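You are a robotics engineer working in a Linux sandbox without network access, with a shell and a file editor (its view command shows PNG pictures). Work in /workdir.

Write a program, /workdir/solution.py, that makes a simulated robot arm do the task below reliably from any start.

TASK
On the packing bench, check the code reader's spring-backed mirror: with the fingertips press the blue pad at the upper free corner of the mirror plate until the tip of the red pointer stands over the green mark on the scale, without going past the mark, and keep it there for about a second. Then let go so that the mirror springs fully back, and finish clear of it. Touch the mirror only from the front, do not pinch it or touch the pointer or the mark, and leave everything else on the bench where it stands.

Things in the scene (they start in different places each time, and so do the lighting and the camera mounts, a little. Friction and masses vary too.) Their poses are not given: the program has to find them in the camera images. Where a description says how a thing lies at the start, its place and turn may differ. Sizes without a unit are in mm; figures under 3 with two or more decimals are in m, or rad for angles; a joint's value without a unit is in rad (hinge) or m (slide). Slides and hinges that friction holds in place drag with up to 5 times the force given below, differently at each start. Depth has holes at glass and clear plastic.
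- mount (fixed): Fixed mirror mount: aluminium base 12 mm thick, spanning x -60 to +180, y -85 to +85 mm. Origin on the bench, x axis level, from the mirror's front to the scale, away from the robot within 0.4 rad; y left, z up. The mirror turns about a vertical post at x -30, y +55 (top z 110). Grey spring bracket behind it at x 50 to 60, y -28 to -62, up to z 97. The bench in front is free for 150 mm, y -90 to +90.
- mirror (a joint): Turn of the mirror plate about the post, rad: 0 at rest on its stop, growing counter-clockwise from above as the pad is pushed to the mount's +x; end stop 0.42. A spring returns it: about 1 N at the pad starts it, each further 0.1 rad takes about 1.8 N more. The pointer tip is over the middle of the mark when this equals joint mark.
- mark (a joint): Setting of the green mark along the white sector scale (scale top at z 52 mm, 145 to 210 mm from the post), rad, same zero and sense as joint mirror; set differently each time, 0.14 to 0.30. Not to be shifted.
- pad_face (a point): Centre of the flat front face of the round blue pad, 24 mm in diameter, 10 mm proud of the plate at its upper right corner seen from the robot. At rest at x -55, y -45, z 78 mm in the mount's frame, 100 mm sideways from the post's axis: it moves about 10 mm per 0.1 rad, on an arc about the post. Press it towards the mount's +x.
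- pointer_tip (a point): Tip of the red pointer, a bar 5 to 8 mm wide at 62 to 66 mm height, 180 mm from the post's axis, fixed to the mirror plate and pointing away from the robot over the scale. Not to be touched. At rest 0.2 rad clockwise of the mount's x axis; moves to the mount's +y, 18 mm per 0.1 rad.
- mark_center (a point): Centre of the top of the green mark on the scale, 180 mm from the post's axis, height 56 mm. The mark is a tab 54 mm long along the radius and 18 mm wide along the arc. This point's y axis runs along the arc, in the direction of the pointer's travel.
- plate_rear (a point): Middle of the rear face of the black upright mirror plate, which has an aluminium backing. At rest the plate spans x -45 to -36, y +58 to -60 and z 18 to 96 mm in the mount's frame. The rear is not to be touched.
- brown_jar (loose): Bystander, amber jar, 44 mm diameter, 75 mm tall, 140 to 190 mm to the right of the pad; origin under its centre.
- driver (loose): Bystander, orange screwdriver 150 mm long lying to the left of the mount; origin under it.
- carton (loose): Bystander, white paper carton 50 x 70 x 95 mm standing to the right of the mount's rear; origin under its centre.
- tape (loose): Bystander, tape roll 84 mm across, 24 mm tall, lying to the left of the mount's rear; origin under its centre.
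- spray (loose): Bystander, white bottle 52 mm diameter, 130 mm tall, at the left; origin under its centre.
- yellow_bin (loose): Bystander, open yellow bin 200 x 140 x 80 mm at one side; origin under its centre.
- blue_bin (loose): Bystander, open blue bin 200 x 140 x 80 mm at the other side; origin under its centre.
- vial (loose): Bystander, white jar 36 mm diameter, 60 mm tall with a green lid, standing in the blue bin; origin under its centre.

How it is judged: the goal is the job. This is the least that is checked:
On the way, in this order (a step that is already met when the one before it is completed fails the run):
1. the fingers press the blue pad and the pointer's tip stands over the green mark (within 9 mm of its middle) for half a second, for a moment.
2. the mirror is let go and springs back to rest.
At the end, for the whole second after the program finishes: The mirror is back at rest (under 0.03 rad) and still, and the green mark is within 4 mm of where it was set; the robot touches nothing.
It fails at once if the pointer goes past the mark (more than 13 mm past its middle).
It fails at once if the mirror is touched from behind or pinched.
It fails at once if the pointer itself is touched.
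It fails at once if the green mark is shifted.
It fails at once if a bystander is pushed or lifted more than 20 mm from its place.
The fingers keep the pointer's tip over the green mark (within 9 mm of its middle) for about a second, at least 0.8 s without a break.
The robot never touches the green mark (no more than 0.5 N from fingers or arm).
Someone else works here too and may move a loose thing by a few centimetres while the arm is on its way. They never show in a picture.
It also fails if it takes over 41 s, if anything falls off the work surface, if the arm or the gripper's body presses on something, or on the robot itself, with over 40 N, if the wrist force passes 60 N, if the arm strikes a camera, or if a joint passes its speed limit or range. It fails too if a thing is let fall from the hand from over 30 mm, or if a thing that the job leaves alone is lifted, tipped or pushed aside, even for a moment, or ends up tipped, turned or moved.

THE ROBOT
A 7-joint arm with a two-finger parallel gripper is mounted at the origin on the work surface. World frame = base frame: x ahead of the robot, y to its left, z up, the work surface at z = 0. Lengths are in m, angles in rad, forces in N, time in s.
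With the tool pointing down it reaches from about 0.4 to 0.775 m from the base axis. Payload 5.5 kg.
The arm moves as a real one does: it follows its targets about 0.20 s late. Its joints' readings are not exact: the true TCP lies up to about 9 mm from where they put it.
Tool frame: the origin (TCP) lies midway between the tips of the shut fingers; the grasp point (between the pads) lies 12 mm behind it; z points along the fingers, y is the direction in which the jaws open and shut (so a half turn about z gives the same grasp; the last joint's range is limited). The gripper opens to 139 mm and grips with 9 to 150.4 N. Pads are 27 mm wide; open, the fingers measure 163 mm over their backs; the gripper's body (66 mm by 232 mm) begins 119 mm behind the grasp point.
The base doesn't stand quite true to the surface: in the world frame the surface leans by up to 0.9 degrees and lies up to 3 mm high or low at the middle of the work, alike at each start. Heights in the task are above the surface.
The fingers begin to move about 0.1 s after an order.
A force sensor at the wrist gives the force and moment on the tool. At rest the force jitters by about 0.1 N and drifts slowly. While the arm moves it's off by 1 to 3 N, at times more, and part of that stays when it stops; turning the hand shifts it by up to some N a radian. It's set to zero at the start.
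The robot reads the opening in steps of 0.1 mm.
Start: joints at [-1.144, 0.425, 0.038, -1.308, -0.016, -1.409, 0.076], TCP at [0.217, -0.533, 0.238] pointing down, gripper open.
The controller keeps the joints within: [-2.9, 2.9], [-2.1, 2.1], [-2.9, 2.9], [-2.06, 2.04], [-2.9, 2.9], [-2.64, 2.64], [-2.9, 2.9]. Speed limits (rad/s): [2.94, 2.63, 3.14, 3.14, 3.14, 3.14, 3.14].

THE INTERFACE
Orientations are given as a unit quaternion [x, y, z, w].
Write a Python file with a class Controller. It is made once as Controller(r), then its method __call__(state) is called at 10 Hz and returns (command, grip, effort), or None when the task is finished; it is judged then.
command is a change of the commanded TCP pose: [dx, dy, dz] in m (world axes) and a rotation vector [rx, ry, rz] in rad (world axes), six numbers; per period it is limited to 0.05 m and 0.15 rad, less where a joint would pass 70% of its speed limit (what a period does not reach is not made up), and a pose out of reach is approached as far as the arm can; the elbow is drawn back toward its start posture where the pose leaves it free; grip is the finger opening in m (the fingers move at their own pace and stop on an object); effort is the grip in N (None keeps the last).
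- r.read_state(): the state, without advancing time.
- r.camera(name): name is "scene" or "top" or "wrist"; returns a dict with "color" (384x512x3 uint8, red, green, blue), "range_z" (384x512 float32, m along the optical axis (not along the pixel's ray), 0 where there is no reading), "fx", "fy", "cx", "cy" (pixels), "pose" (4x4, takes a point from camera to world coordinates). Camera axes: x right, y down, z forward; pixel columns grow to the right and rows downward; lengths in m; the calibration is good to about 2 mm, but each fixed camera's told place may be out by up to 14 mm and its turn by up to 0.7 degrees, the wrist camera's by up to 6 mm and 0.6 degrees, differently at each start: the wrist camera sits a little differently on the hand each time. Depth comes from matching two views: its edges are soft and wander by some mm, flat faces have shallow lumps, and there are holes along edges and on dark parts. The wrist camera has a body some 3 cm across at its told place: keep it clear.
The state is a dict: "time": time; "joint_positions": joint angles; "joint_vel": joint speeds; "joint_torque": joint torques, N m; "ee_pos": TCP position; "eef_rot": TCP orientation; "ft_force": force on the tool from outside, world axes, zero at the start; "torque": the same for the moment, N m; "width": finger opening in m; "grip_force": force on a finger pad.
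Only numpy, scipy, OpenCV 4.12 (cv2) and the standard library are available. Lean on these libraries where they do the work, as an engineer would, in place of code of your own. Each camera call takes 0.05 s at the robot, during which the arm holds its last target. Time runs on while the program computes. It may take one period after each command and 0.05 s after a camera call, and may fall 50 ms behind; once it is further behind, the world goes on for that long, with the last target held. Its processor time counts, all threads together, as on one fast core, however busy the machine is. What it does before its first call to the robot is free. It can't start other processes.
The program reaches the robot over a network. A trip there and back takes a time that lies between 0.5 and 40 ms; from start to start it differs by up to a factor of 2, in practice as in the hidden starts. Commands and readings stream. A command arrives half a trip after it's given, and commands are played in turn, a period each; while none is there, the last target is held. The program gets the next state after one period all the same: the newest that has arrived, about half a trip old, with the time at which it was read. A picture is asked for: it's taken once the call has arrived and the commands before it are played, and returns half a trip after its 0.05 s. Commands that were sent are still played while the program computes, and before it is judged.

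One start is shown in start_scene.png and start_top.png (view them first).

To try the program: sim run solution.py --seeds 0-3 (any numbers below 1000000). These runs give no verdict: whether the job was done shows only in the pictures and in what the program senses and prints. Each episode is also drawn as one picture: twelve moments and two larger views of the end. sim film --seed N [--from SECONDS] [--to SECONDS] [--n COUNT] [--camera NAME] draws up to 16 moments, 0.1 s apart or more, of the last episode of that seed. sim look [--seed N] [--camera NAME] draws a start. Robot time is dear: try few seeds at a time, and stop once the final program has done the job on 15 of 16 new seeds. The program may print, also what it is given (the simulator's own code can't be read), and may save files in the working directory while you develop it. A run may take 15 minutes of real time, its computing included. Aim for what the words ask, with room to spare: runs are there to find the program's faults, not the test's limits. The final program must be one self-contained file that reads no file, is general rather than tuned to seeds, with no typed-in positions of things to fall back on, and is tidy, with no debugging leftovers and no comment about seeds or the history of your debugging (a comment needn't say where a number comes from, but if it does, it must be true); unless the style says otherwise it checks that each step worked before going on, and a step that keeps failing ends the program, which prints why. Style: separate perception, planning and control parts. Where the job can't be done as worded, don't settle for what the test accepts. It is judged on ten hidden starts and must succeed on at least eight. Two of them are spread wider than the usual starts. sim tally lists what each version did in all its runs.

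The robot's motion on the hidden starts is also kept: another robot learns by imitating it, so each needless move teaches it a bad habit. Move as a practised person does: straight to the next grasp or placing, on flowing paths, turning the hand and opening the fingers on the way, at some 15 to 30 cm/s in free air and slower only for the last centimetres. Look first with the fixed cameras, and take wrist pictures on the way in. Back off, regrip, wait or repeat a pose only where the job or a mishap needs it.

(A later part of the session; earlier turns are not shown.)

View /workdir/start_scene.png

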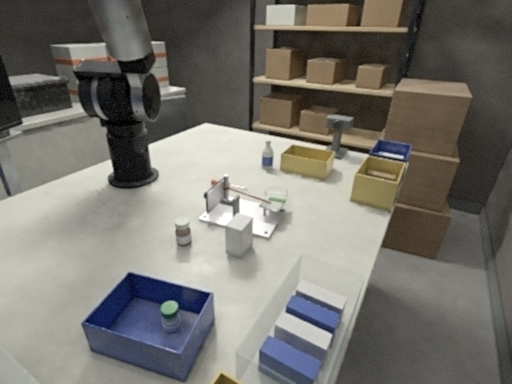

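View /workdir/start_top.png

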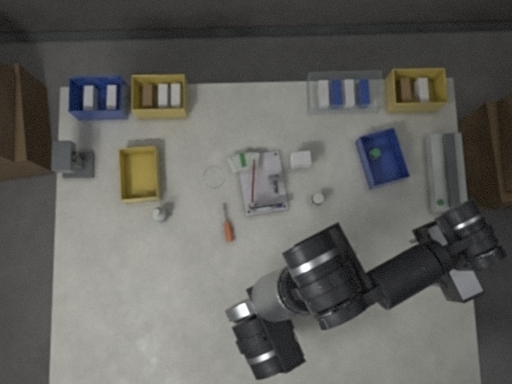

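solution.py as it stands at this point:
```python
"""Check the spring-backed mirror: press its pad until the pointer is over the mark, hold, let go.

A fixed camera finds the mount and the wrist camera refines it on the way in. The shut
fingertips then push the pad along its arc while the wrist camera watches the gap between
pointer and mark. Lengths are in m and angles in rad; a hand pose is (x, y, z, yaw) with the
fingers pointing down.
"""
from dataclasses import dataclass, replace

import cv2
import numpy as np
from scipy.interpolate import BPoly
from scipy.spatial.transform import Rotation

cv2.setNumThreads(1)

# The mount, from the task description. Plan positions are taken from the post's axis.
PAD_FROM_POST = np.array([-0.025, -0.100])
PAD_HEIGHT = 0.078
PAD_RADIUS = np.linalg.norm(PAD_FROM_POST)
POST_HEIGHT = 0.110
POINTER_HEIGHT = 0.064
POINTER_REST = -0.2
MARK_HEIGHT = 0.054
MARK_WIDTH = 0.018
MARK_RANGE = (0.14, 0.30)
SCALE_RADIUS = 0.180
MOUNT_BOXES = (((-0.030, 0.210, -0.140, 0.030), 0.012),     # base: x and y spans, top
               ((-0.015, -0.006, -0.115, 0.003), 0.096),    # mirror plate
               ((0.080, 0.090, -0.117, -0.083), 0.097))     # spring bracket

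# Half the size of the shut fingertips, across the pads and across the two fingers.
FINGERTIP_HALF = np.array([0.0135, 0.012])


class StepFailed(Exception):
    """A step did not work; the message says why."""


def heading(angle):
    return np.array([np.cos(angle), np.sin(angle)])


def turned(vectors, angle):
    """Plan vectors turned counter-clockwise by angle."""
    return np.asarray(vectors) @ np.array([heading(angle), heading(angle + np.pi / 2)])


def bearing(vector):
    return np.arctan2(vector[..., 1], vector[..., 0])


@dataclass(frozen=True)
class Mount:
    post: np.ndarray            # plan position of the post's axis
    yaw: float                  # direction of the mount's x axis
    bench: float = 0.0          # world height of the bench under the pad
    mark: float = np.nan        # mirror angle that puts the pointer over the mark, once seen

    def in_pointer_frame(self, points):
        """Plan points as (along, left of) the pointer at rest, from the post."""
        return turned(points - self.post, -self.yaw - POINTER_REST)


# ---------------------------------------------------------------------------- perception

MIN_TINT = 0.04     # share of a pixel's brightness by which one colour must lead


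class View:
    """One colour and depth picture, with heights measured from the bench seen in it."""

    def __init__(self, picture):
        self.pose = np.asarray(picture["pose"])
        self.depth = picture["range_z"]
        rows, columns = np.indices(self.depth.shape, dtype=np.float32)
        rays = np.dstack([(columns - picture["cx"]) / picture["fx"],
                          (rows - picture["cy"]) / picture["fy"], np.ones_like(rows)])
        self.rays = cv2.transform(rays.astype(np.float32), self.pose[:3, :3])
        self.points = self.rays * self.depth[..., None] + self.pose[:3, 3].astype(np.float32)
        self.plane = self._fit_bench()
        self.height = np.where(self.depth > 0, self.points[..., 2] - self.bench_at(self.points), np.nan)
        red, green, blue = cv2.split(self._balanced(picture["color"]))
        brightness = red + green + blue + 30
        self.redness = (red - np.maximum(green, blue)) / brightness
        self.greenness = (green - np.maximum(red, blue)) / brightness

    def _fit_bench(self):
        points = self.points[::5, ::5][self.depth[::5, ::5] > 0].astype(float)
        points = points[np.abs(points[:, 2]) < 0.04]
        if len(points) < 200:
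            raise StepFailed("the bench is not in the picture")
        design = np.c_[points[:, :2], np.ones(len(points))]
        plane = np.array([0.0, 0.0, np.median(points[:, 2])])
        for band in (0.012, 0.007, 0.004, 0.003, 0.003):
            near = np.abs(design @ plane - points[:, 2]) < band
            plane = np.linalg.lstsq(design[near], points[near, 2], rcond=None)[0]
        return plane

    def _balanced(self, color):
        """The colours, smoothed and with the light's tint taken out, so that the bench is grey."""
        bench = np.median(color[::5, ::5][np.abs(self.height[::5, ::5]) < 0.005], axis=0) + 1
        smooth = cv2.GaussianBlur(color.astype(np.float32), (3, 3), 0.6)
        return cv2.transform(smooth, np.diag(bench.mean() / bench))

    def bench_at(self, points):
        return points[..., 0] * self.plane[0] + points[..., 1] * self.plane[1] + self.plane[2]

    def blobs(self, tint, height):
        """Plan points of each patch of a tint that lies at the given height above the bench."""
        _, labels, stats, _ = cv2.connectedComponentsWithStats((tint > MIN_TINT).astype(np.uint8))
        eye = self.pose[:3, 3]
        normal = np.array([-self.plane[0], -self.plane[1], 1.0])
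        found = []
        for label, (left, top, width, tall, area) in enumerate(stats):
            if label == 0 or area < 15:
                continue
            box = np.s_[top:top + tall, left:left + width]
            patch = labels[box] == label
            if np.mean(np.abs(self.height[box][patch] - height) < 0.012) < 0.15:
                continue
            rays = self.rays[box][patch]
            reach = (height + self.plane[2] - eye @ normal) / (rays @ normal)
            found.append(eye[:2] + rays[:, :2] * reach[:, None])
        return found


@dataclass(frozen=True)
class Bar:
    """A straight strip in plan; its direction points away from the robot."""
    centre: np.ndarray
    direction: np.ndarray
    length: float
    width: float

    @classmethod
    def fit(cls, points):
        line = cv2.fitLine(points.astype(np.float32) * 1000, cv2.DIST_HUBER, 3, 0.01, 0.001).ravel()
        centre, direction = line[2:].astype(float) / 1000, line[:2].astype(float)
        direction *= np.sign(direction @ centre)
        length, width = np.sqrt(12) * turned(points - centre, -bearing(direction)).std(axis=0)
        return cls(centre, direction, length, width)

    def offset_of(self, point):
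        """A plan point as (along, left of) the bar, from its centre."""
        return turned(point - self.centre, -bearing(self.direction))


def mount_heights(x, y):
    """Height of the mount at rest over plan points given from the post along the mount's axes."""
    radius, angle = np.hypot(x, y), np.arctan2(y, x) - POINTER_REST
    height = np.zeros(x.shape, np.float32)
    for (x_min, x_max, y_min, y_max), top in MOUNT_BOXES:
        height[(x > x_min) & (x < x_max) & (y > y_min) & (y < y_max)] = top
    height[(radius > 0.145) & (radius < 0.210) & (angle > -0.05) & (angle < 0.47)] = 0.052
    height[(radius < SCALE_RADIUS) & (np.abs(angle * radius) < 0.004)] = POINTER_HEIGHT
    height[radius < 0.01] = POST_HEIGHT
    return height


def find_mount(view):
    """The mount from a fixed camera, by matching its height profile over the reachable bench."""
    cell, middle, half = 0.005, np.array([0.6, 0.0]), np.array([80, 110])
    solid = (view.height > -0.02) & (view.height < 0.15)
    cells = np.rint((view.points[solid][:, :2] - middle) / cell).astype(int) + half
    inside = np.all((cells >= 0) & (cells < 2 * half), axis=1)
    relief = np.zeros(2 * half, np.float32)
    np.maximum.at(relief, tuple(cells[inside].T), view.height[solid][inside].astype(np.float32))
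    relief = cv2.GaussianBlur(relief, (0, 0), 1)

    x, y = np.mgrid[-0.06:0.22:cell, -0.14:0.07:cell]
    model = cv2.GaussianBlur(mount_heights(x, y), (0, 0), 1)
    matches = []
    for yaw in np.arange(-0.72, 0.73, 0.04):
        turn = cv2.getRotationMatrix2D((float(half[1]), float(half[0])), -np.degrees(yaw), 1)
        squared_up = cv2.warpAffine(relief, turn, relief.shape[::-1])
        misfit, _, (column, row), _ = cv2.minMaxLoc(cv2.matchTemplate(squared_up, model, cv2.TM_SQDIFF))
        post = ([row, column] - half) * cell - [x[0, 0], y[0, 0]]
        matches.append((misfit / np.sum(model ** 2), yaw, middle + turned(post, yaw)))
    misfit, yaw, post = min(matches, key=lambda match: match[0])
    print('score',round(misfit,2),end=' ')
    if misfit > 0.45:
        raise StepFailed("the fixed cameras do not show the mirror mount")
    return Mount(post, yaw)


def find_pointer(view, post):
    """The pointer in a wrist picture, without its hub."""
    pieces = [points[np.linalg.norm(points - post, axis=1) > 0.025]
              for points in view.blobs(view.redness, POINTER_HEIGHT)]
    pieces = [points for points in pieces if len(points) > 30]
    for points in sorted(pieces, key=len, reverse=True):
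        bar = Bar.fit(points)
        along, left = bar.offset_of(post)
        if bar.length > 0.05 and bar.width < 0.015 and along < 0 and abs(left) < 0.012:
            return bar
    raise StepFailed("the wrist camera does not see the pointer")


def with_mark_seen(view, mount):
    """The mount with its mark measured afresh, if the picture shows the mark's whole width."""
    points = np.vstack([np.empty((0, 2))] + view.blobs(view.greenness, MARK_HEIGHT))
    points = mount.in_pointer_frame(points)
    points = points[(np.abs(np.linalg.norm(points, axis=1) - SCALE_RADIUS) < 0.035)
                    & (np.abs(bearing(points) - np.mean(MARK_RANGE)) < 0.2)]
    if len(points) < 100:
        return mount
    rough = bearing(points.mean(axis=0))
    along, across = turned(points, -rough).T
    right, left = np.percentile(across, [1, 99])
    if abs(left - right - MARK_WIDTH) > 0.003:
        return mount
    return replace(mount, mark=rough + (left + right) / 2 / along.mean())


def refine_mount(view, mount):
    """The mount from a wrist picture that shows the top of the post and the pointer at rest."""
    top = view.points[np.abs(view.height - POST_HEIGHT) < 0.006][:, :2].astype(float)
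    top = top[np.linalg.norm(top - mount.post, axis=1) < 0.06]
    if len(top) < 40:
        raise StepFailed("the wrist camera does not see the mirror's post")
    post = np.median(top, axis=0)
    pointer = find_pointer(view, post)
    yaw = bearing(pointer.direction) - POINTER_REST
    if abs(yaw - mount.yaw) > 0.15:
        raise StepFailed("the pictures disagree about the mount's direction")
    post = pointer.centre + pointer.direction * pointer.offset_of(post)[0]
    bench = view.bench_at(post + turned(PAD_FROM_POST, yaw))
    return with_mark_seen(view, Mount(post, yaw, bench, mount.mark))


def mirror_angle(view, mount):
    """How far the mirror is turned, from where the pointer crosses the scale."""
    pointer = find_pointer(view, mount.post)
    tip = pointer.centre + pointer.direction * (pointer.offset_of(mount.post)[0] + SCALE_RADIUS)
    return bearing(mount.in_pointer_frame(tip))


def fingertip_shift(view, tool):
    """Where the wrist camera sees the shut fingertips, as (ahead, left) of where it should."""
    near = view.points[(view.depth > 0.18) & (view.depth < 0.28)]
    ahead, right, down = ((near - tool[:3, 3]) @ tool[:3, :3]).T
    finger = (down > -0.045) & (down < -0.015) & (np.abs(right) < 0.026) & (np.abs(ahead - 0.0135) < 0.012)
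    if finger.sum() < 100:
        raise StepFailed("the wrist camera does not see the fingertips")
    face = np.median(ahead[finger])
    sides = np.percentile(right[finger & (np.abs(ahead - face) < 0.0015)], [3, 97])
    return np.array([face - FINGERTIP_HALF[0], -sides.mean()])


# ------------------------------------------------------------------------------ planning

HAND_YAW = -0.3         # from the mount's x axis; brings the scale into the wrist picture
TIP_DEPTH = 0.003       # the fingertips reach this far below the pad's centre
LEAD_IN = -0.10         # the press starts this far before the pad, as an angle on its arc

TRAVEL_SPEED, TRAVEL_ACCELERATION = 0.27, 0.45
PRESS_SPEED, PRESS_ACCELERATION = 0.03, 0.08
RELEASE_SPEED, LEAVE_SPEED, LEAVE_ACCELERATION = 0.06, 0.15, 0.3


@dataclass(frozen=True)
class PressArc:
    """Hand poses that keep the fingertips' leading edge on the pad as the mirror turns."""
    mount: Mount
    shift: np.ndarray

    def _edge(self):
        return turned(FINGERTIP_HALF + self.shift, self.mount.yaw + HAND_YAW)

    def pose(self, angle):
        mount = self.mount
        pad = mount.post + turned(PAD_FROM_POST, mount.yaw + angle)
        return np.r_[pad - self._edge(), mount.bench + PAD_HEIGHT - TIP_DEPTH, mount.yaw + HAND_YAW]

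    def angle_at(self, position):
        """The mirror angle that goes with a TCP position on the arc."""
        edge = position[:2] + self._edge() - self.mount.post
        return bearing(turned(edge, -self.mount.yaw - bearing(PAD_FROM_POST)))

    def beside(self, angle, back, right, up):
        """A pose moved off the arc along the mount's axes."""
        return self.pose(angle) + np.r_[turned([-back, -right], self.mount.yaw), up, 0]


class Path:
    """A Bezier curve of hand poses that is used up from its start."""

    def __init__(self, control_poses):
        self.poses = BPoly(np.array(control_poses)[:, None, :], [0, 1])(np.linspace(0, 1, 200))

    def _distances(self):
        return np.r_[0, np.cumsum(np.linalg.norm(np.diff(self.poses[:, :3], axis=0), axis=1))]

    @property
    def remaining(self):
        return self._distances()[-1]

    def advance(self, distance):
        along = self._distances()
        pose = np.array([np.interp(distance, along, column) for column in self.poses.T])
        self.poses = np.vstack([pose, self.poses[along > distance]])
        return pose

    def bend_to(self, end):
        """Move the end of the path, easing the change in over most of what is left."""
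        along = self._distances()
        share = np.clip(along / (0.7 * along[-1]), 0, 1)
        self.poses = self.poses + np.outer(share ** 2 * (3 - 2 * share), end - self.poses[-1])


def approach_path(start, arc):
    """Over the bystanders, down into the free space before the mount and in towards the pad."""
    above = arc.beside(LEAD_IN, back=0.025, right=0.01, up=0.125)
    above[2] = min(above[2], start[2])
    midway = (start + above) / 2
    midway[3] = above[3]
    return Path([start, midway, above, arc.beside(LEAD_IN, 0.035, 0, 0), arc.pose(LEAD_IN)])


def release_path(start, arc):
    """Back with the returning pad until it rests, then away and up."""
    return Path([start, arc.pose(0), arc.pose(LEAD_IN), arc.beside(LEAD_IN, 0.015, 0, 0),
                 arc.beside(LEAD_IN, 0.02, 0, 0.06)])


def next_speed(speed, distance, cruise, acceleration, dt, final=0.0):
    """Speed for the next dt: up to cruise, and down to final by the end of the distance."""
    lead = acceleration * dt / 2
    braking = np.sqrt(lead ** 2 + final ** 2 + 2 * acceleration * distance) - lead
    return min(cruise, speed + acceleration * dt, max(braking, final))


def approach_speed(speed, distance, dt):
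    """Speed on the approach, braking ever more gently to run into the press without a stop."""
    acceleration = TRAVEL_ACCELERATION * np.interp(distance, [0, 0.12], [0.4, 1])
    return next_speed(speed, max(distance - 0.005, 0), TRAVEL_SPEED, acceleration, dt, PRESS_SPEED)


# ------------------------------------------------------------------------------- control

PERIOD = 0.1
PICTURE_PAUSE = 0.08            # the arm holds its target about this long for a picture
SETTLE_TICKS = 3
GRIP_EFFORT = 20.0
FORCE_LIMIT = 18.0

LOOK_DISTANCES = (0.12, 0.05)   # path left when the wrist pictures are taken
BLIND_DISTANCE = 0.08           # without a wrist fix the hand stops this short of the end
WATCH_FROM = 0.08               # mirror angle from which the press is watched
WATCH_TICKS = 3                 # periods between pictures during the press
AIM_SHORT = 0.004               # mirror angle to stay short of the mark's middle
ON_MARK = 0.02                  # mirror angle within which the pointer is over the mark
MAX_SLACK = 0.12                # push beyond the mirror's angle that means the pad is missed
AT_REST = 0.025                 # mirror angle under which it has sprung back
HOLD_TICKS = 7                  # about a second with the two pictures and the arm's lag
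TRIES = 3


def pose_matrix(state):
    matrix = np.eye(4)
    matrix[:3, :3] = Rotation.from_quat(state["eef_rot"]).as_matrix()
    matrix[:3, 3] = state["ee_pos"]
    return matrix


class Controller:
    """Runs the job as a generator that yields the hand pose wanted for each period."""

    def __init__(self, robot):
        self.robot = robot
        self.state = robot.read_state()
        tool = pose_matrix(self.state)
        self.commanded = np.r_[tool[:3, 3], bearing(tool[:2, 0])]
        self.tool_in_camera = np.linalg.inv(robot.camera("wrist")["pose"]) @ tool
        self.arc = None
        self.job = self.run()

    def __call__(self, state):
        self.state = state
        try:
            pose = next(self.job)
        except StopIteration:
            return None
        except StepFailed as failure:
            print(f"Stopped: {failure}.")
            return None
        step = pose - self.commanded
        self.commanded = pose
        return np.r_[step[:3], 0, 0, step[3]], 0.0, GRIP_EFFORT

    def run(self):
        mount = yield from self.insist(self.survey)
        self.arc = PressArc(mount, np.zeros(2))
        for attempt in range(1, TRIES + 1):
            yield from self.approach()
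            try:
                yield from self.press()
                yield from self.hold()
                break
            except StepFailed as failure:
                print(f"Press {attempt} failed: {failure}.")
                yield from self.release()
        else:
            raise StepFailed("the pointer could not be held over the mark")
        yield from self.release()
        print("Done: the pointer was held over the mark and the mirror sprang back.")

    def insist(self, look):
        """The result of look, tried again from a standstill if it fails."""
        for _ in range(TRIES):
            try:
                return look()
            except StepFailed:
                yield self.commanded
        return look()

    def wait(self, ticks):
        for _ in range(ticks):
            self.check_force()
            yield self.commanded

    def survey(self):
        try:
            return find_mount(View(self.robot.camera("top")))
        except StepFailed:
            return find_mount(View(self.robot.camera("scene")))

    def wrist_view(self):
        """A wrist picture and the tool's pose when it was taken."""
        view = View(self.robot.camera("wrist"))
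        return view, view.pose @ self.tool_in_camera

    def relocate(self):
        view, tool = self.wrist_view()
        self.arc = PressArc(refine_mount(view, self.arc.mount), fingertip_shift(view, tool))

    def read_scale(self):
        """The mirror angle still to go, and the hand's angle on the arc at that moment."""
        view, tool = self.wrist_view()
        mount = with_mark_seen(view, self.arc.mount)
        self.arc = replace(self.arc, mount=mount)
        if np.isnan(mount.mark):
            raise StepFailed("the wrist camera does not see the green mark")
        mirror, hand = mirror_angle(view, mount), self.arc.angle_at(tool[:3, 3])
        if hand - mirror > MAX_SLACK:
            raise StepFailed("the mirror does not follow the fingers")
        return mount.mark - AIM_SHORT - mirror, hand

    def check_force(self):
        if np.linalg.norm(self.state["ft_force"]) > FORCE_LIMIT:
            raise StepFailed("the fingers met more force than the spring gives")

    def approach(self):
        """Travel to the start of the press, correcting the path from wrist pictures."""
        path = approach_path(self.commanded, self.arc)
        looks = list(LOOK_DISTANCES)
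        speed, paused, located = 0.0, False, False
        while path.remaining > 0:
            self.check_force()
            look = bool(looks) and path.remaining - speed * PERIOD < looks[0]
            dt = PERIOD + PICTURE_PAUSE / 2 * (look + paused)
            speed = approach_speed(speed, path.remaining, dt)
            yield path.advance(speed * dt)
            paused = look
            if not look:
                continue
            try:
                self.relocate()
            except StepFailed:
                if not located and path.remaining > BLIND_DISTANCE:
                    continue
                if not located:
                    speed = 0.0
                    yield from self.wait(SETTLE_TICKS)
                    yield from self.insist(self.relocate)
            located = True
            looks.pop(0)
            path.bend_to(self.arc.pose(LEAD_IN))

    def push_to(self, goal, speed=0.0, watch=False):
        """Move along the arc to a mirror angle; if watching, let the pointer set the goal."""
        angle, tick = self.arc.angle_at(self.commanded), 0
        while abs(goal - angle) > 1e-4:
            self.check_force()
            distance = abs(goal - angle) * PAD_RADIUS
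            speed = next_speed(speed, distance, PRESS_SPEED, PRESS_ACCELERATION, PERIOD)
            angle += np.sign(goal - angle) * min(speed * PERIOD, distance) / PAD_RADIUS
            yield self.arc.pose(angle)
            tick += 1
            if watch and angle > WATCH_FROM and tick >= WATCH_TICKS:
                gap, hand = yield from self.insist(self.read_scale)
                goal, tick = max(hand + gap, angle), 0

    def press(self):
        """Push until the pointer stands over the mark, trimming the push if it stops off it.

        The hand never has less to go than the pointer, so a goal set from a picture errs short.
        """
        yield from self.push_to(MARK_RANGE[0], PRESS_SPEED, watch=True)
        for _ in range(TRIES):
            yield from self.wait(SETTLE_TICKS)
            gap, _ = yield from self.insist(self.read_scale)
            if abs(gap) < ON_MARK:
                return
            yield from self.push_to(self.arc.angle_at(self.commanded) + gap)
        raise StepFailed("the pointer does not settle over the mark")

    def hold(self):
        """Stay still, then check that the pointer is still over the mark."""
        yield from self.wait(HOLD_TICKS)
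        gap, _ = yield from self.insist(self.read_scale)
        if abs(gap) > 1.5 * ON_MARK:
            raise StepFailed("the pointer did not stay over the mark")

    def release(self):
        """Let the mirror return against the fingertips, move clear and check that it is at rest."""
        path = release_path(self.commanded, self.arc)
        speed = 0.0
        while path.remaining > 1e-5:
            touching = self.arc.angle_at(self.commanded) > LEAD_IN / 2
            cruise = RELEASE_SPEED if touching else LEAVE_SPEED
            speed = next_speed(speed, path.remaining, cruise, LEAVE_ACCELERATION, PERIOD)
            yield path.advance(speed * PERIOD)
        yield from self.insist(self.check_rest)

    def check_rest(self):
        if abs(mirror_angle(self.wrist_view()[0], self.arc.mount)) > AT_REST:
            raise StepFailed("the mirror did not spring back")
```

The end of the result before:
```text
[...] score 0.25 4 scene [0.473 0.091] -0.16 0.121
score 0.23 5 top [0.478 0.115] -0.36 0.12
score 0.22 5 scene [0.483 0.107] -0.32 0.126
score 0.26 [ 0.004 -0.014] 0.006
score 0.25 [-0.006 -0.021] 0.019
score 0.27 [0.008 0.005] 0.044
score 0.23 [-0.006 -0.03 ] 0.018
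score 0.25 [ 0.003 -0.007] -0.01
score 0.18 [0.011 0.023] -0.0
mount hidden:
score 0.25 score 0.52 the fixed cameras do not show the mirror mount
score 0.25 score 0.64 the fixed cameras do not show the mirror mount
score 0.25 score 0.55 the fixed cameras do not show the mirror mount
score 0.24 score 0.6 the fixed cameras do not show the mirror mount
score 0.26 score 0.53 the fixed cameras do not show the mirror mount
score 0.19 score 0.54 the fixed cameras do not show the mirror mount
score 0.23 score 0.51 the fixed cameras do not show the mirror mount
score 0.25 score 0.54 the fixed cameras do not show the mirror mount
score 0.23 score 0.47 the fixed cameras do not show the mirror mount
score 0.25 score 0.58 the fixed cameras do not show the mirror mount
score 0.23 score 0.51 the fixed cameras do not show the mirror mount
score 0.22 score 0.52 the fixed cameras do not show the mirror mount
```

```bash
cd /workdir; python3 - <<'E'
s=open('solution.py').read()
def rep(a,b):
    global s
    assert s.count(a)==1,a
    s=s.replace(a,b)
rep("    print('score',round(misfit,2),end=' ')\n","")
rep('''    if misfit > 0.45:
        raise StepFailed("the fixed cameras do not show the mirror mount")
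    return Mount(post, yaw)
''','''    return Mount(post, yaw) if misfit < 0.4 else None


def survey_mount(views):
    """The mean of what the fixed cameras find; where they disagree, the first one counts."""
    found = [mount for mount in map(find_mount, views) if mount is not None]
    if not found:
        raise StepFailed("the fixed cameras do not show the mirror mount")
    found = [mount for mount in found if np.linalg.norm(mount.post - found[0].post) < 0.07]
    return Mount(np.mean([mount.post for mount in found], axis=0), np.mean([mount.yaw for mount in found]))
''')
rep('''"""The mount from a fixed camera, by matching its height profile over the reachable bench."""''','''"""The mount whose height profile best fits a fixed camera's view of the bench, or None."""''')
rep('''        try:
            return find_mount(View(self.robot.camera("top")))
        except StepFailed:
            return find_mount(View(self.robot.camera("scene")))
''','''        return survey_mount([View(self.robot.camera(name)) for name in ("top", "scene")])
''')
rep("A fixed camera finds the mount and the wrist camera refines it on the way in. The shut\nfingertips","The fixed cameras find the mount and the wrist camera refines it on the way in. The shut\nfingertips")
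open('solution.py','w').write(s)
E
sed -i 's/pics\[2:\]/pics[3:]/' v4.py
cat solution.py devtail.py > dev.py
cat dev.py - > miss.py <<'E'
_D=Controller
class Controller(_D):
    n=0
    def relocate(s):
        super().relocate(); s.n+=1
        if s.n<=2: s.arc=replace(s.arc,shift=s.arc.shift+[-.008,.032])
E
sim run miss.py --seeds 101; cat solution.py
```

```text
seed 101: ran (12.49 s)
  peaks (forces smoothed over 0.04 s; joint_speed as a share of its limit): {'wrist_N': 4.88, 'joint_speed': 0.18}
  printed:
    2.15 reloc dpost [-3.7  6.4] yaw 0.073 (-0.007) mark nan->nan bench 1.4 shift [-3.3 -1. ] pad [ 0.476 -0.098]
    2.44 reloc dpost [-0.   0.3] yaw 0.073 (-0.000) mark nan->0.190 bench 1.3 shift [-3.5 -1.1] pad [ 0.476 -0.098]
    3.73 hand 0.047 mirror 0.002 mark 0.185 tip_err_mm -33.0 F 2.7
    4.13 read failed the mirror does not follow the fingers
    4.33 read failed the mirror does not follow the fingers
    4.53 read failed the mirror does not follow the fingers
    4.72 read failed the mirror does not follow the fingers
    Press 1 failed: the mirror does not follow the fingers.
    6.21 reloc dpost [-0.1 -0. ] yaw 0.073 (-0.000) mark 0.191->0.189 bench 1.2 shift [-3.4 -1.1] pad [ 0.475 -0.098]
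    6.61 reloc dpost [-0.4 -0.1] yaw 0.073 (+0.001) mark 0.189->0.189 bench 1.1 shift [-3.3 -1.1] pad [ 0.475 -0.098]
    8.00 hand 0.043 mirror 0.045 mark 0.191 tip_err_mm -26.3 F 4.3
    8.39 hand 0.128 mirror 0.128 mark 0.193 tip_err_mm -11.7 F 5.1
    8.98 hand 0.186 mirror 0.189 mark 0.191 tip_err_mm -0.5 F 6.1
    9.78 hand 0.188 mirror 0.191 mark 0.191 tip_err_mm -0.1 F 6.2
    Done: the pointer was held over the mark and the mirror sprang back.
    run_-72.2912_0.1985 q4min -1.911 q3 -0.09..0.22 cpu max 0.355
seed 101 drawn, picture: /workdir/pics/film_14_101.png
1 run
"""Check the spring-backed mirror: press its pad until the pointer is over the mark, hold, let go.

The fixed cameras find the mount and the wrist camera refines it on the way in. The shut
fingertips then push the pad along its arc while the wrist camera watches the gap between
pointer and mark. Lengths are in m and angles in rad; a hand pose is (x, y, z, yaw) with the
fingers pointing down.
"""
from dataclasses import dataclass, replace

import cv2
import numpy as np
from scipy.interpolate import BPoly
from scipy.spatial.transform import Rotation

cv2.setNumThreads(1)

# The mount, from the task description. Plan positions are taken from the post's axis.
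PAD_FROM_POST = np.array([-0.025, -0.100])
PAD_HEIGHT = 0.078
PAD_RADIUS = np.linalg.norm(PAD_FROM_POST)
POST_HEIGHT = 0.110
POINTER_HEIGHT = 0.064
POINTER_REST = -0.2
MARK_HEIGHT = 0.054
MARK_WIDTH = 0.018
MARK_RANGE = (0.14, 0.30)
SCALE_RADIUS = 0.180
MOUNT_BOXES = (((-0.030, 0.210, -0.140, 0.030), 0.012),     # base: x and y spans, top
               ((-0.015, -0.006, -0.115, 0.003), 0.096),    # mirror plate
               ((0.080, 0.090, -0.117, -0.083), 0.097))     # spring bracket

# Half the size of the shut fingertips, across the pads and across the two fingers.
FINGERTIP_HALF = np.array([0.0135, 0.012])


class StepFailed(Exception):
    """A step did not work; the message says why."""


def heading(angle):
    return np.array([np.cos(angle), np.sin(angle)])


def turned(vectors, angle):
    """Plan vectors turned counter-clockwise by angle."""
    return np.asarray(vectors) @ np.array([heading(angle), heading(angle + np.pi / 2)])


def bearing(vector):
    return np.arctan2(vector[..., 1], vector[..., 0])


@dataclass(frozen=True)
class Mount:
    post: np.ndarray            # plan position of the post's axis
    yaw: float                  # direction of the mount's x axis
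    bench: float = 0.0          # world height of the bench under the pad
    mark: float = np.nan        # mirror angle that puts the pointer over the mark, once seen

    def in_pointer_frame(self, points):
        """Plan points as (along, left of) the pointer at rest, from the post."""
        return turned(points - self.post, -self.yaw - POINTER_REST)


# ---------------------------------------------------------------------------- perception

MIN_TINT = 0.04     # share of a pixel's brightness by which one colour must lead


class View:
    """One colour and depth picture, with heights measured from the bench seen in it."""

    def __init__(self, picture):
        self.pose = np.asarray(picture["pose"])
        self.depth = picture["range_z"]
        rows, columns = np.indices(self.depth.shape, dtype=np.float32)
        rays = np.dstack([(columns - picture["cx"]) / picture["fx"],
                          (rows - picture["cy"]) / picture["fy"], np.ones_like(rows)])
        self.rays = cv2.transform(rays.astype(np.float32), self.pose[:3, :3])
        self.points = self.rays * self.depth[..., None] + self.pose[:3, 3].astype(np.float32)
        self.plane = self._fit_bench()
        self.height = np.where(self.depth > 0, self.points[..., 2] - self.bench_at(self.points), np.nan)
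        red, green, blue = cv2.split(self._balanced(picture["color"]))
        brightness = red + green + blue + 30
        self.redness = (red - np.maximum(green, blue)) / brightness
        self.greenness = (green - np.maximum(red, blue)) / brightness

    def _fit_bench(self):
        points = self.points[::5, ::5][self.depth[::5, ::5] > 0].astype(float)
        points = points[np.abs(points[:, 2]) < 0.04]
        if len(points) < 200:
            raise StepFailed("the bench is not in the picture")
        design = np.c_[points[:, :2], np.ones(len(points))]
        plane = np.array([0.0, 0.0, np.median(points[:, 2])])
        for band in (0.012, 0.007, 0.004, 0.003, 0.003):
            near = np.abs(design @ plane - points[:, 2]) < band
            plane = np.linalg.lstsq(design[near], points[near, 2], rcond=None)[0]
        return plane

    def _balanced(self, color):
        """The colours, smoothed and with the light's tint taken out, so that the bench is grey."""
        bench = np.median(color[::5, ::5][np.abs(self.height[::5, ::5]) < 0.005], axis=0) + 1
        smooth = cv2.GaussianBlur(color.astype(np.float32), (3, 3), 0.6)
        return cv2.transform(smooth, np.diag(bench.mean() / bench))

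    def bench_at(self, points):
        return points[..., 0] * self.plane[0] + points[..., 1] * self.plane[1] + self.plane[2]

    def blobs(self, tint, height):
        """Plan points of each patch of a tint that lies at the given height above the bench."""
        _, labels, stats, _ = cv2.connectedComponentsWithStats((tint > MIN_TINT).astype(np.uint8))
        eye = self.pose[:3, 3]
        normal = np.array([-self.plane[0], -self.plane[1], 1.0])
        found = []
        for label, (left, top, width, tall, area) in enumerate(stats):
            if label == 0 or area < 15:
                continue
            box = np.s_[top:top + tall, left:left + width]
            patch = labels[box] == label
            if np.mean(np.abs(self.height[box][patch] - height) < 0.012) < 0.15:
                continue
            rays = self.rays[box][patch]
            reach = (height + self.plane[2] - eye @ normal) / (rays @ normal)
            found.append(eye[:2] + rays[:, :2] * reach[:, None])
        return found


@dataclass(frozen=True)
class Bar:
    """A straight strip in plan; its direction points away from the robot."""
    centre: np.ndarray
    direction: np.ndarray
    length: float
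    width: float

    @classmethod
    def fit(cls, points):
        line = cv2.fitLine(points.astype(np.float32) * 1000, cv2.DIST_HUBER, 3, 0.01, 0.001).ravel()
        centre, direction = line[2:].astype(float) / 1000, line[:2].astype(float)
        direction *= np.sign(direction @ centre)
        length, width = np.sqrt(12) * turned(points - centre, -bearing(direction)).std(axis=0)
        return cls(centre, direction, length, width)

    def offset_of(self, point):
        """A plan point as (along, left of) the bar, from its centre."""
        return turned(point - self.centre, -bearing(self.direction))


def mount_heights(x, y):
    """Height of the mount at rest over plan points given from the post along the mount's axes."""
    radius, angle = np.hypot(x, y), np.arctan2(y, x) - POINTER_REST
    height = np.zeros(x.shape, np.float32)
    for (x_min, x_max, y_min, y_max), top in MOUNT_BOXES:
        height[(x > x_min) & (x < x_max) & (y > y_min) & (y < y_max)] = top
    height[(radius > 0.145) & (radius < 0.210) & (angle > -0.05) & (angle < 0.47)] = 0.052
    height[(radius < SCALE_RADIUS) & (np.abs(angle * radius) < 0.004)] = POINTER_HEIGHT
    height[radius < 0.01] = POST_HEIGHT
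    return height


def find_mount(view):
    """The mount whose height profile best fits a fixed camera's view of the bench, or None."""
    cell, middle, half = 0.005, np.array([0.6, 0.0]), np.array([80, 110])
    solid = (view.height > -0.02) & (view.height < 0.15)
    cells = np.rint((view.points[solid][:, :2] - middle) / cell).astype(int) + half
    inside = np.all((cells >= 0) & (cells < 2 * half), axis=1)
    relief = np.zeros(2 * half, np.float32)
    np.maximum.at(relief, tuple(cells[inside].T), view.height[solid][inside].astype(np.float32))
    relief = cv2.GaussianBlur(relief, (0, 0), 1)

    x, y = np.mgrid[-0.06:0.22:cell, -0.14:0.07:cell]
    model = cv2.GaussianBlur(mount_heights(x, y), (0, 0), 1)
    matches = []
    for yaw in np.arange(-0.72, 0.73, 0.04):
        turn = cv2.getRotationMatrix2D((float(half[1]), float(half[0])), -np.degrees(yaw), 1)
        squared_up = cv2.warpAffine(relief, turn, relief.shape[::-1])
        misfit, _, (column, row), _ = cv2.minMaxLoc(cv2.matchTemplate(squared_up, model, cv2.TM_SQDIFF))
        post = ([row, column] - half) * cell - [x[0, 0], y[0, 0]]
        matches.append((misfit / np.sum(model ** 2), yaw, middle + turned(post, yaw)))
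    misfit, yaw, post = min(matches, key=lambda match: match[0])
    return Mount(post, yaw) if misfit < 0.4 else None


def survey_mount(views):
    """The mean of what the fixed cameras find; where they disagree, the first one counts."""
    found = [mount for mount in map(find_mount, views) if mount is not None]
    if not found:
        raise StepFailed("the fixed cameras do not show the mirror mount")
    found = [mount for mount in found if np.linalg.norm(mount.post - found[0].post) < 0.07]
    return Mount(np.mean([mount.post for mount in found], axis=0), np.mean([mount.yaw for mount in found]))


def find_pointer(view, post):
    """The pointer in a wrist picture, without its hub."""
    pieces = [points[np.linalg.norm(points - post, axis=1) > 0.025]
              for points in view.blobs(view.redness, POINTER_HEIGHT)]
    pieces = [points for points in pieces if len(points) > 30]
    for points in sorted(pieces, key=len, reverse=True):
        bar = Bar.fit(points)
        along, left = bar.offset_of(post)
        if bar.length > 0.05 and bar.width < 0.015 and along < 0 and abs(left) < 0.012:
            return bar
    raise StepFailed("the wrist camera does not see the pointer")


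def with_mark_seen(view, mount):
    """The mount with its mark measured afresh, if the picture shows the mark's whole width."""
    points = np.vstack([np.empty((0, 2))] + view.blobs(view.greenness, MARK_HEIGHT))
    points = mount.in_pointer_frame(points)
    points = points[(np.abs(np.linalg.norm(points, axis=1) - SCALE_RADIUS) < 0.035)
                    & (np.abs(bearing(points) - np.mean(MARK_RANGE)) < 0.2)]
    if len(points) < 100:
        return mount
    rough = bearing(points.mean(axis=0))
    along, across = turned(points, -rough).T
    right, left = np.percentile(across, [1, 99])
    if abs(left - right - MARK_WIDTH) > 0.003:
        return mount
    return replace(mount, mark=rough + (left + right) / 2 / along.mean())


def refine_mount(view, mount):
    """The mount from a wrist picture that shows the top of the post and the pointer at rest."""
    top = view.points[np.abs(view.height - POST_HEIGHT) < 0.006][:, :2].astype(float)
    top = top[np.linalg.norm(top - mount.post, axis=1) < 0.06]
    if len(top) < 40:
        raise StepFailed("the wrist camera does not see the mirror's post")
    post = np.median(top, axis=0)
    pointer = find_pointer(view, post)
    yaw = bearing(pointer.direction) - POINTER_REST
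    if abs(yaw - mount.yaw) > 0.15:
        raise StepFailed("the pictures disagree about the mount's direction")
    post = pointer.centre + pointer.direction * pointer.offset_of(post)[0]
    bench = view.bench_at(post + turned(PAD_FROM_POST, yaw))
    return with_mark_seen(view, Mount(post, yaw, bench, mount.mark))


def mirror_angle(view, mount):
    """How far the mirror is turned, from where the pointer crosses the scale."""
    pointer = find_pointer(view, mount.post)
    tip = pointer.centre + pointer.direction * (pointer.offset_of(mount.post)[0] + SCALE_RADIUS)
    return bearing(mount.in_pointer_frame(tip))


def fingertip_shift(view, tool):
    """Where the wrist camera sees the shut fingertips, as (ahead, left) of where it should."""
    near = view.points[(view.depth > 0.18) & (view.depth < 0.28)]
    ahead, right, down = ((near - tool[:3, 3]) @ tool[:3, :3]).T
    finger = (down > -0.045) & (down < -0.015) & (np.abs(right) < 0.026) & (np.abs(ahead - 0.0135) < 0.012)
    if finger.sum() < 100:
        raise StepFailed("the wrist camera does not see the fingertips")
    face = np.median(ahead[finger])
    sides = np.percentile(right[finger & (np.abs(ahead - face) < 0.0015)], [3, 97])
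    return np.array([face - FINGERTIP_HALF[0], -sides.mean()])


# ------------------------------------------------------------------------------ planning

HAND_YAW = -0.3         # from the mount's x axis; brings the scale into the wrist picture
TIP_DEPTH = 0.003       # the fingertips reach this far below the pad's centre
LEAD_IN = -0.10         # the press starts this far before the pad, as an angle on its arc

TRAVEL_SPEED, TRAVEL_ACCELERATION = 0.27, 0.45
PRESS_SPEED, PRESS_ACCELERATION = 0.03, 0.08
RELEASE_SPEED, LEAVE_SPEED, LEAVE_ACCELERATION = 0.06, 0.15, 0.3


@dataclass(frozen=True)
class PressArc:
    """Hand poses that keep the fingertips' leading edge on the pad as the mirror turns."""
    mount: Mount
    shift: np.ndarray

    def _edge(self):
        return turned(FINGERTIP_HALF + self.shift, self.mount.yaw + HAND_YAW)

    def pose(self, angle):
        mount = self.mount
        pad = mount.post + turned(PAD_FROM_POST, mount.yaw + angle)
        return np.r_[pad - self._edge(), mount.bench + PAD_HEIGHT - TIP_DEPTH, mount.yaw + HAND_YAW]

    def angle_at(self, position):
        """The mirror angle that goes with a TCP position on the arc."""
        edge = position[:2] + self._edge() - self.mount.post
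        return bearing(turned(edge, -self.mount.yaw - bearing(PAD_FROM_POST)))

    def beside(self, angle, back, right, up):
        """A pose moved off the arc along the mount's axes."""
        return self.pose(angle) + np.r_[turned([-back, -right], self.mount.yaw), up, 0]


class Path:
    """A Bezier curve of hand poses that is used up from its start."""

    def __init__(self, control_poses):
        self.poses = BPoly(np.array(control_poses)[:, None, :], [0, 1])(np.linspace(0, 1, 200))

    def _distances(self):
        return np.r_[0, np.cumsum(np.linalg.norm(np.diff(self.poses[:, :3], axis=0), axis=1))]

    @property
    def remaining(self):
        return self._distances()[-1]

    def advance(self, distance):
        along = self._distances()
        pose = np.array([np.interp(distance, along, column) for column in self.poses.T])
        self.poses = np.vstack([pose, self.poses[along > distance]])
        return pose

    def bend_to(self, end):
        """Move the end of the path, easing the change in over most of what is left."""
        along = self._distances()
        share = np.clip(along / (0.7 * along[-1]), 0, 1)
        self.poses = self.poses + np.outer(share ** 2 * (3 - 2 * share), end - self.poses[-1])


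def approach_path(start, arc):
    """Over the bystanders, down into the free space before the mount and in towards the pad."""
    above = arc.beside(LEAD_IN, back=0.025, right=0.01, up=0.125)
    above[2] = min(above[2], start[2])
    midway = (start + above) / 2
    midway[3] = above[3]
    return Path([start, midway, above, arc.beside(LEAD_IN, 0.035, 0, 0), arc.pose(LEAD_IN)])


def release_path(start, arc):
    """Back with the returning pad until it rests, then away and up."""
    return Path([start, arc.pose(0), arc.pose(LEAD_IN), arc.beside(LEAD_IN, 0.015, 0, 0),
                 arc.beside(LEAD_IN, 0.02, 0, 0.06)])


def next_speed(speed, distance, cruise, acceleration, dt, final=0.0):
    """Speed for the next dt: up to cruise, and down to final by the end of the distance."""
    lead = acceleration * dt / 2
    braking = np.sqrt(lead ** 2 + final ** 2 + 2 * acceleration * distance) - lead
    return min(cruise, speed + acceleration * dt, max(braking, final))


def approach_speed(speed, distance, dt):
    """Speed on the approach, braking ever more gently to run into the press without a stop."""
    acceleration = TRAVEL_ACCELERATION * np.interp(distance, [0, 0.12], [0.4, 1])
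    return next_speed(speed, max(distance - 0.005, 0), TRAVEL_SPEED, acceleration, dt, PRESS_SPEED)


# ------------------------------------------------------------------------------- control

PERIOD = 0.1
PICTURE_PAUSE = 0.08            # the arm holds its target about this long for a picture
SETTLE_TICKS = 3
GRIP_EFFORT = 20.0
FORCE_LIMIT = 18.0

LOOK_DISTANCES = (0.12, 0.05)   # path left when the wrist pictures are taken
BLIND_DISTANCE = 0.08           # without a wrist fix the hand stops this short of the end
WATCH_FROM = 0.08               # mirror angle from which the press is watched
WATCH_TICKS = 3                 # periods between pictures during the press
AIM_SHORT = 0.004               # mirror angle to stay short of the mark's middle
ON_MARK = 0.02                  # mirror angle within which the pointer is over the mark
MAX_SLACK = 0.12                # push beyond the mirror's angle that means the pad is missed
AT_REST = 0.025                 # mirror angle under which it has sprung back
HOLD_TICKS = 7                  # about a second with the two pictures and the arm's lag
TRIES = 3


def pose_matrix(state):
    matrix = np.eye(4)
    matrix[:3, :3] = Rotation.from_quat(state["eef_rot"]).as_matrix()
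    matrix[:3, 3] = state["ee_pos"]
    return matrix


class Controller:
    """Runs the job as a generator that yields the hand pose wanted for each period."""

    def __init__(self, robot):
        self.robot = robot
        self.state = robot.read_state()
        tool = pose_matrix(self.state)
        self.commanded = np.r_[tool[:3, 3], bearing(tool[:2, 0])]
        self.tool_in_camera = np.linalg.inv(robot.camera("wrist")["pose"]) @ tool
        self.arc = None
        self.job = self.run()

    def __call__(self, state):
        self.state = state
        try:
            pose = next(self.job)
        except StopIteration:
            return None
        except StepFailed as failure:
            print(f"Stopped: {failure}.")
            return None
        step = pose - self.commanded
        self.commanded = pose
        return np.r_[step[:3], 0, 0, step[3]], 0.0, GRIP_EFFORT

    def run(self):
        mount = yield from self.insist(self.survey)
        self.arc = PressArc(mount, np.zeros(2))
        for attempt in range(1, TRIES + 1):
            yield from self.approach()
            try:
                yield from self.press()
                yield from self.hold()
                break
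            except StepFailed as failure:
                print(f"Press {attempt} failed: {failure}.")
                yield from self.release()
        else:
            raise StepFailed("the pointer could not be held over the mark")
        yield from self.release()
        print("Done: the pointer was held over the mark and the mirror sprang back.")

    def insist(self, look):
        """The result of look, tried again from a standstill if it fails."""
        for _ in range(TRIES):
            try:
                return look()
            except StepFailed:
                yield self.commanded
        return look()

    def wait(self, ticks):
        for _ in range(ticks):
            self.check_force()
            yield self.commanded

    def survey(self):
        return survey_mount([View(self.robot.camera(name)) for name in ("top", "scene")])

    def wrist_view(self):
        """A wrist picture and the tool's pose when it was taken."""
        view = View(self.robot.camera("wrist"))
        return view, view.pose @ self.tool_in_camera

    def relocate(self):
        view, tool = self.wrist_view()
        self.arc = PressArc(refine_mount(view, self.arc.mount), fingertip_shift(view, tool))

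    def read_scale(self):
        """The mirror angle still to go, and the hand's angle on the arc at that moment."""
        view, tool = self.wrist_view()
        mount = with_mark_seen(view, self.arc.mount)
        self.arc = replace(self.arc, mount=mount)
        if np.isnan(mount.mark):
            raise StepFailed("the wrist camera does not see the green mark")
        mirror, hand = mirror_angle(view, mount), self.arc.angle_at(tool[:3, 3])
        if hand - mirror > MAX_SLACK:
            raise StepFailed("the mirror does not follow the fingers")
        return mount.mark - AIM_SHORT - mirror, hand

    def check_force(self):
        if np.linalg.norm(self.state["ft_force"]) > FORCE_LIMIT:
            raise StepFailed("the fingers met more force than the spring gives")

    def approach(self):
        """Travel to the start of the press, correcting the path from wrist pictures."""
        path = approach_path(self.commanded, self.arc)
        looks = list(LOOK_DISTANCES)
        speed, paused, located = 0.0, False, False
        while path.remaining > 0:
            self.check_force()
            look = bool(looks) and path.remaining - speed * PERIOD < looks[0]
            dt = PERIOD + PICTURE_PAUSE / 2 * (look + paused)
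            speed = approach_speed(speed, path.remaining, dt)
            yield path.advance(speed * dt)
            paused = look
            if not look:
                continue
            try:
                self.relocate()
            except StepFailed:
                if not located and path.remaining > BLIND_DISTANCE:
                    continue
                if not located:
                    speed = 0.0
                    yield from self.wait(SETTLE_TICKS)
                    yield from self.insist(self.relocate)
            located = True
            looks.pop(0)
            path.bend_to(self.arc.pose(LEAD_IN))

    def push_to(self, goal, speed=0.0, watch=False):
        """Move along the arc to a mirror angle; if watching, let the pointer set the goal."""
        angle, tick = self.arc.angle_at(self.commanded), 0
        while abs(goal - angle) > 1e-4:
            self.check_force()
            distance = abs(goal - angle) * PAD_RADIUS
            speed = next_speed(speed, distance, PRESS_SPEED, PRESS_ACCELERATION, PERIOD)
            angle += np.sign(goal - angle) * min(speed * PERIOD, distance) / PAD_RADIUS
            yield self.arc.pose(angle)
            tick += 1
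            if watch and angle > WATCH_FROM and tick >= WATCH_TICKS:
                gap, hand = yield from self.insist(self.read_scale)
                goal, tick = max(hand + gap, angle), 0

    def press(self):
        """Push until the pointer stands over the mark, trimming the push if it stops off it.

        The hand never has less to go than the pointer, so a goal set from a picture errs short.
        """
        yield from self.push_to(MARK_RANGE[0], PRESS_SPEED, watch=True)
        for _ in range(TRIES):
            yield from self.wait(SETTLE_TICKS)
            gap, _ = yield from self.insist(self.read_scale)
            if abs(gap) < ON_MARK:
                return
            yield from self.push_to(self.arc.angle_at(self.commanded) + gap)
        raise StepFailed("the pointer does not settle over the mark")

    def hold(self):
        """Stay still, then check that the pointer is still over the mark."""
        yield from self.wait(HOLD_TICKS)
        gap, _ = yield from self.insist(self.read_scale)
        if abs(gap) > 1.5 * ON_MARK:
            raise StepFailed("the pointer did not stay over the mark")

    def release(self):
        """Let the mirror return against the fingertips, move clear and check that it is at rest."""
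        path = release_path(self.commanded, self.arc)
        speed = 0.0
        while path.remaining > 1e-5:
            touching = self.arc.angle_at(self.commanded) > LEAD_IN / 2
            cruise = RELEASE_SPEED if touching else LEAVE_SPEED
            speed = next_speed(speed, path.remaining, cruise, LEAVE_ACCELERATION, PERIOD)
            yield path.advance(speed * PERIOD)
        yield from self.insist(self.check_rest)

    def check_rest(self):
        if abs(mirror_angle(self.wrist_view()[0], self.arc.mount)) > AT_REST:
            raise StepFailed("the mirror did not spring back")
```

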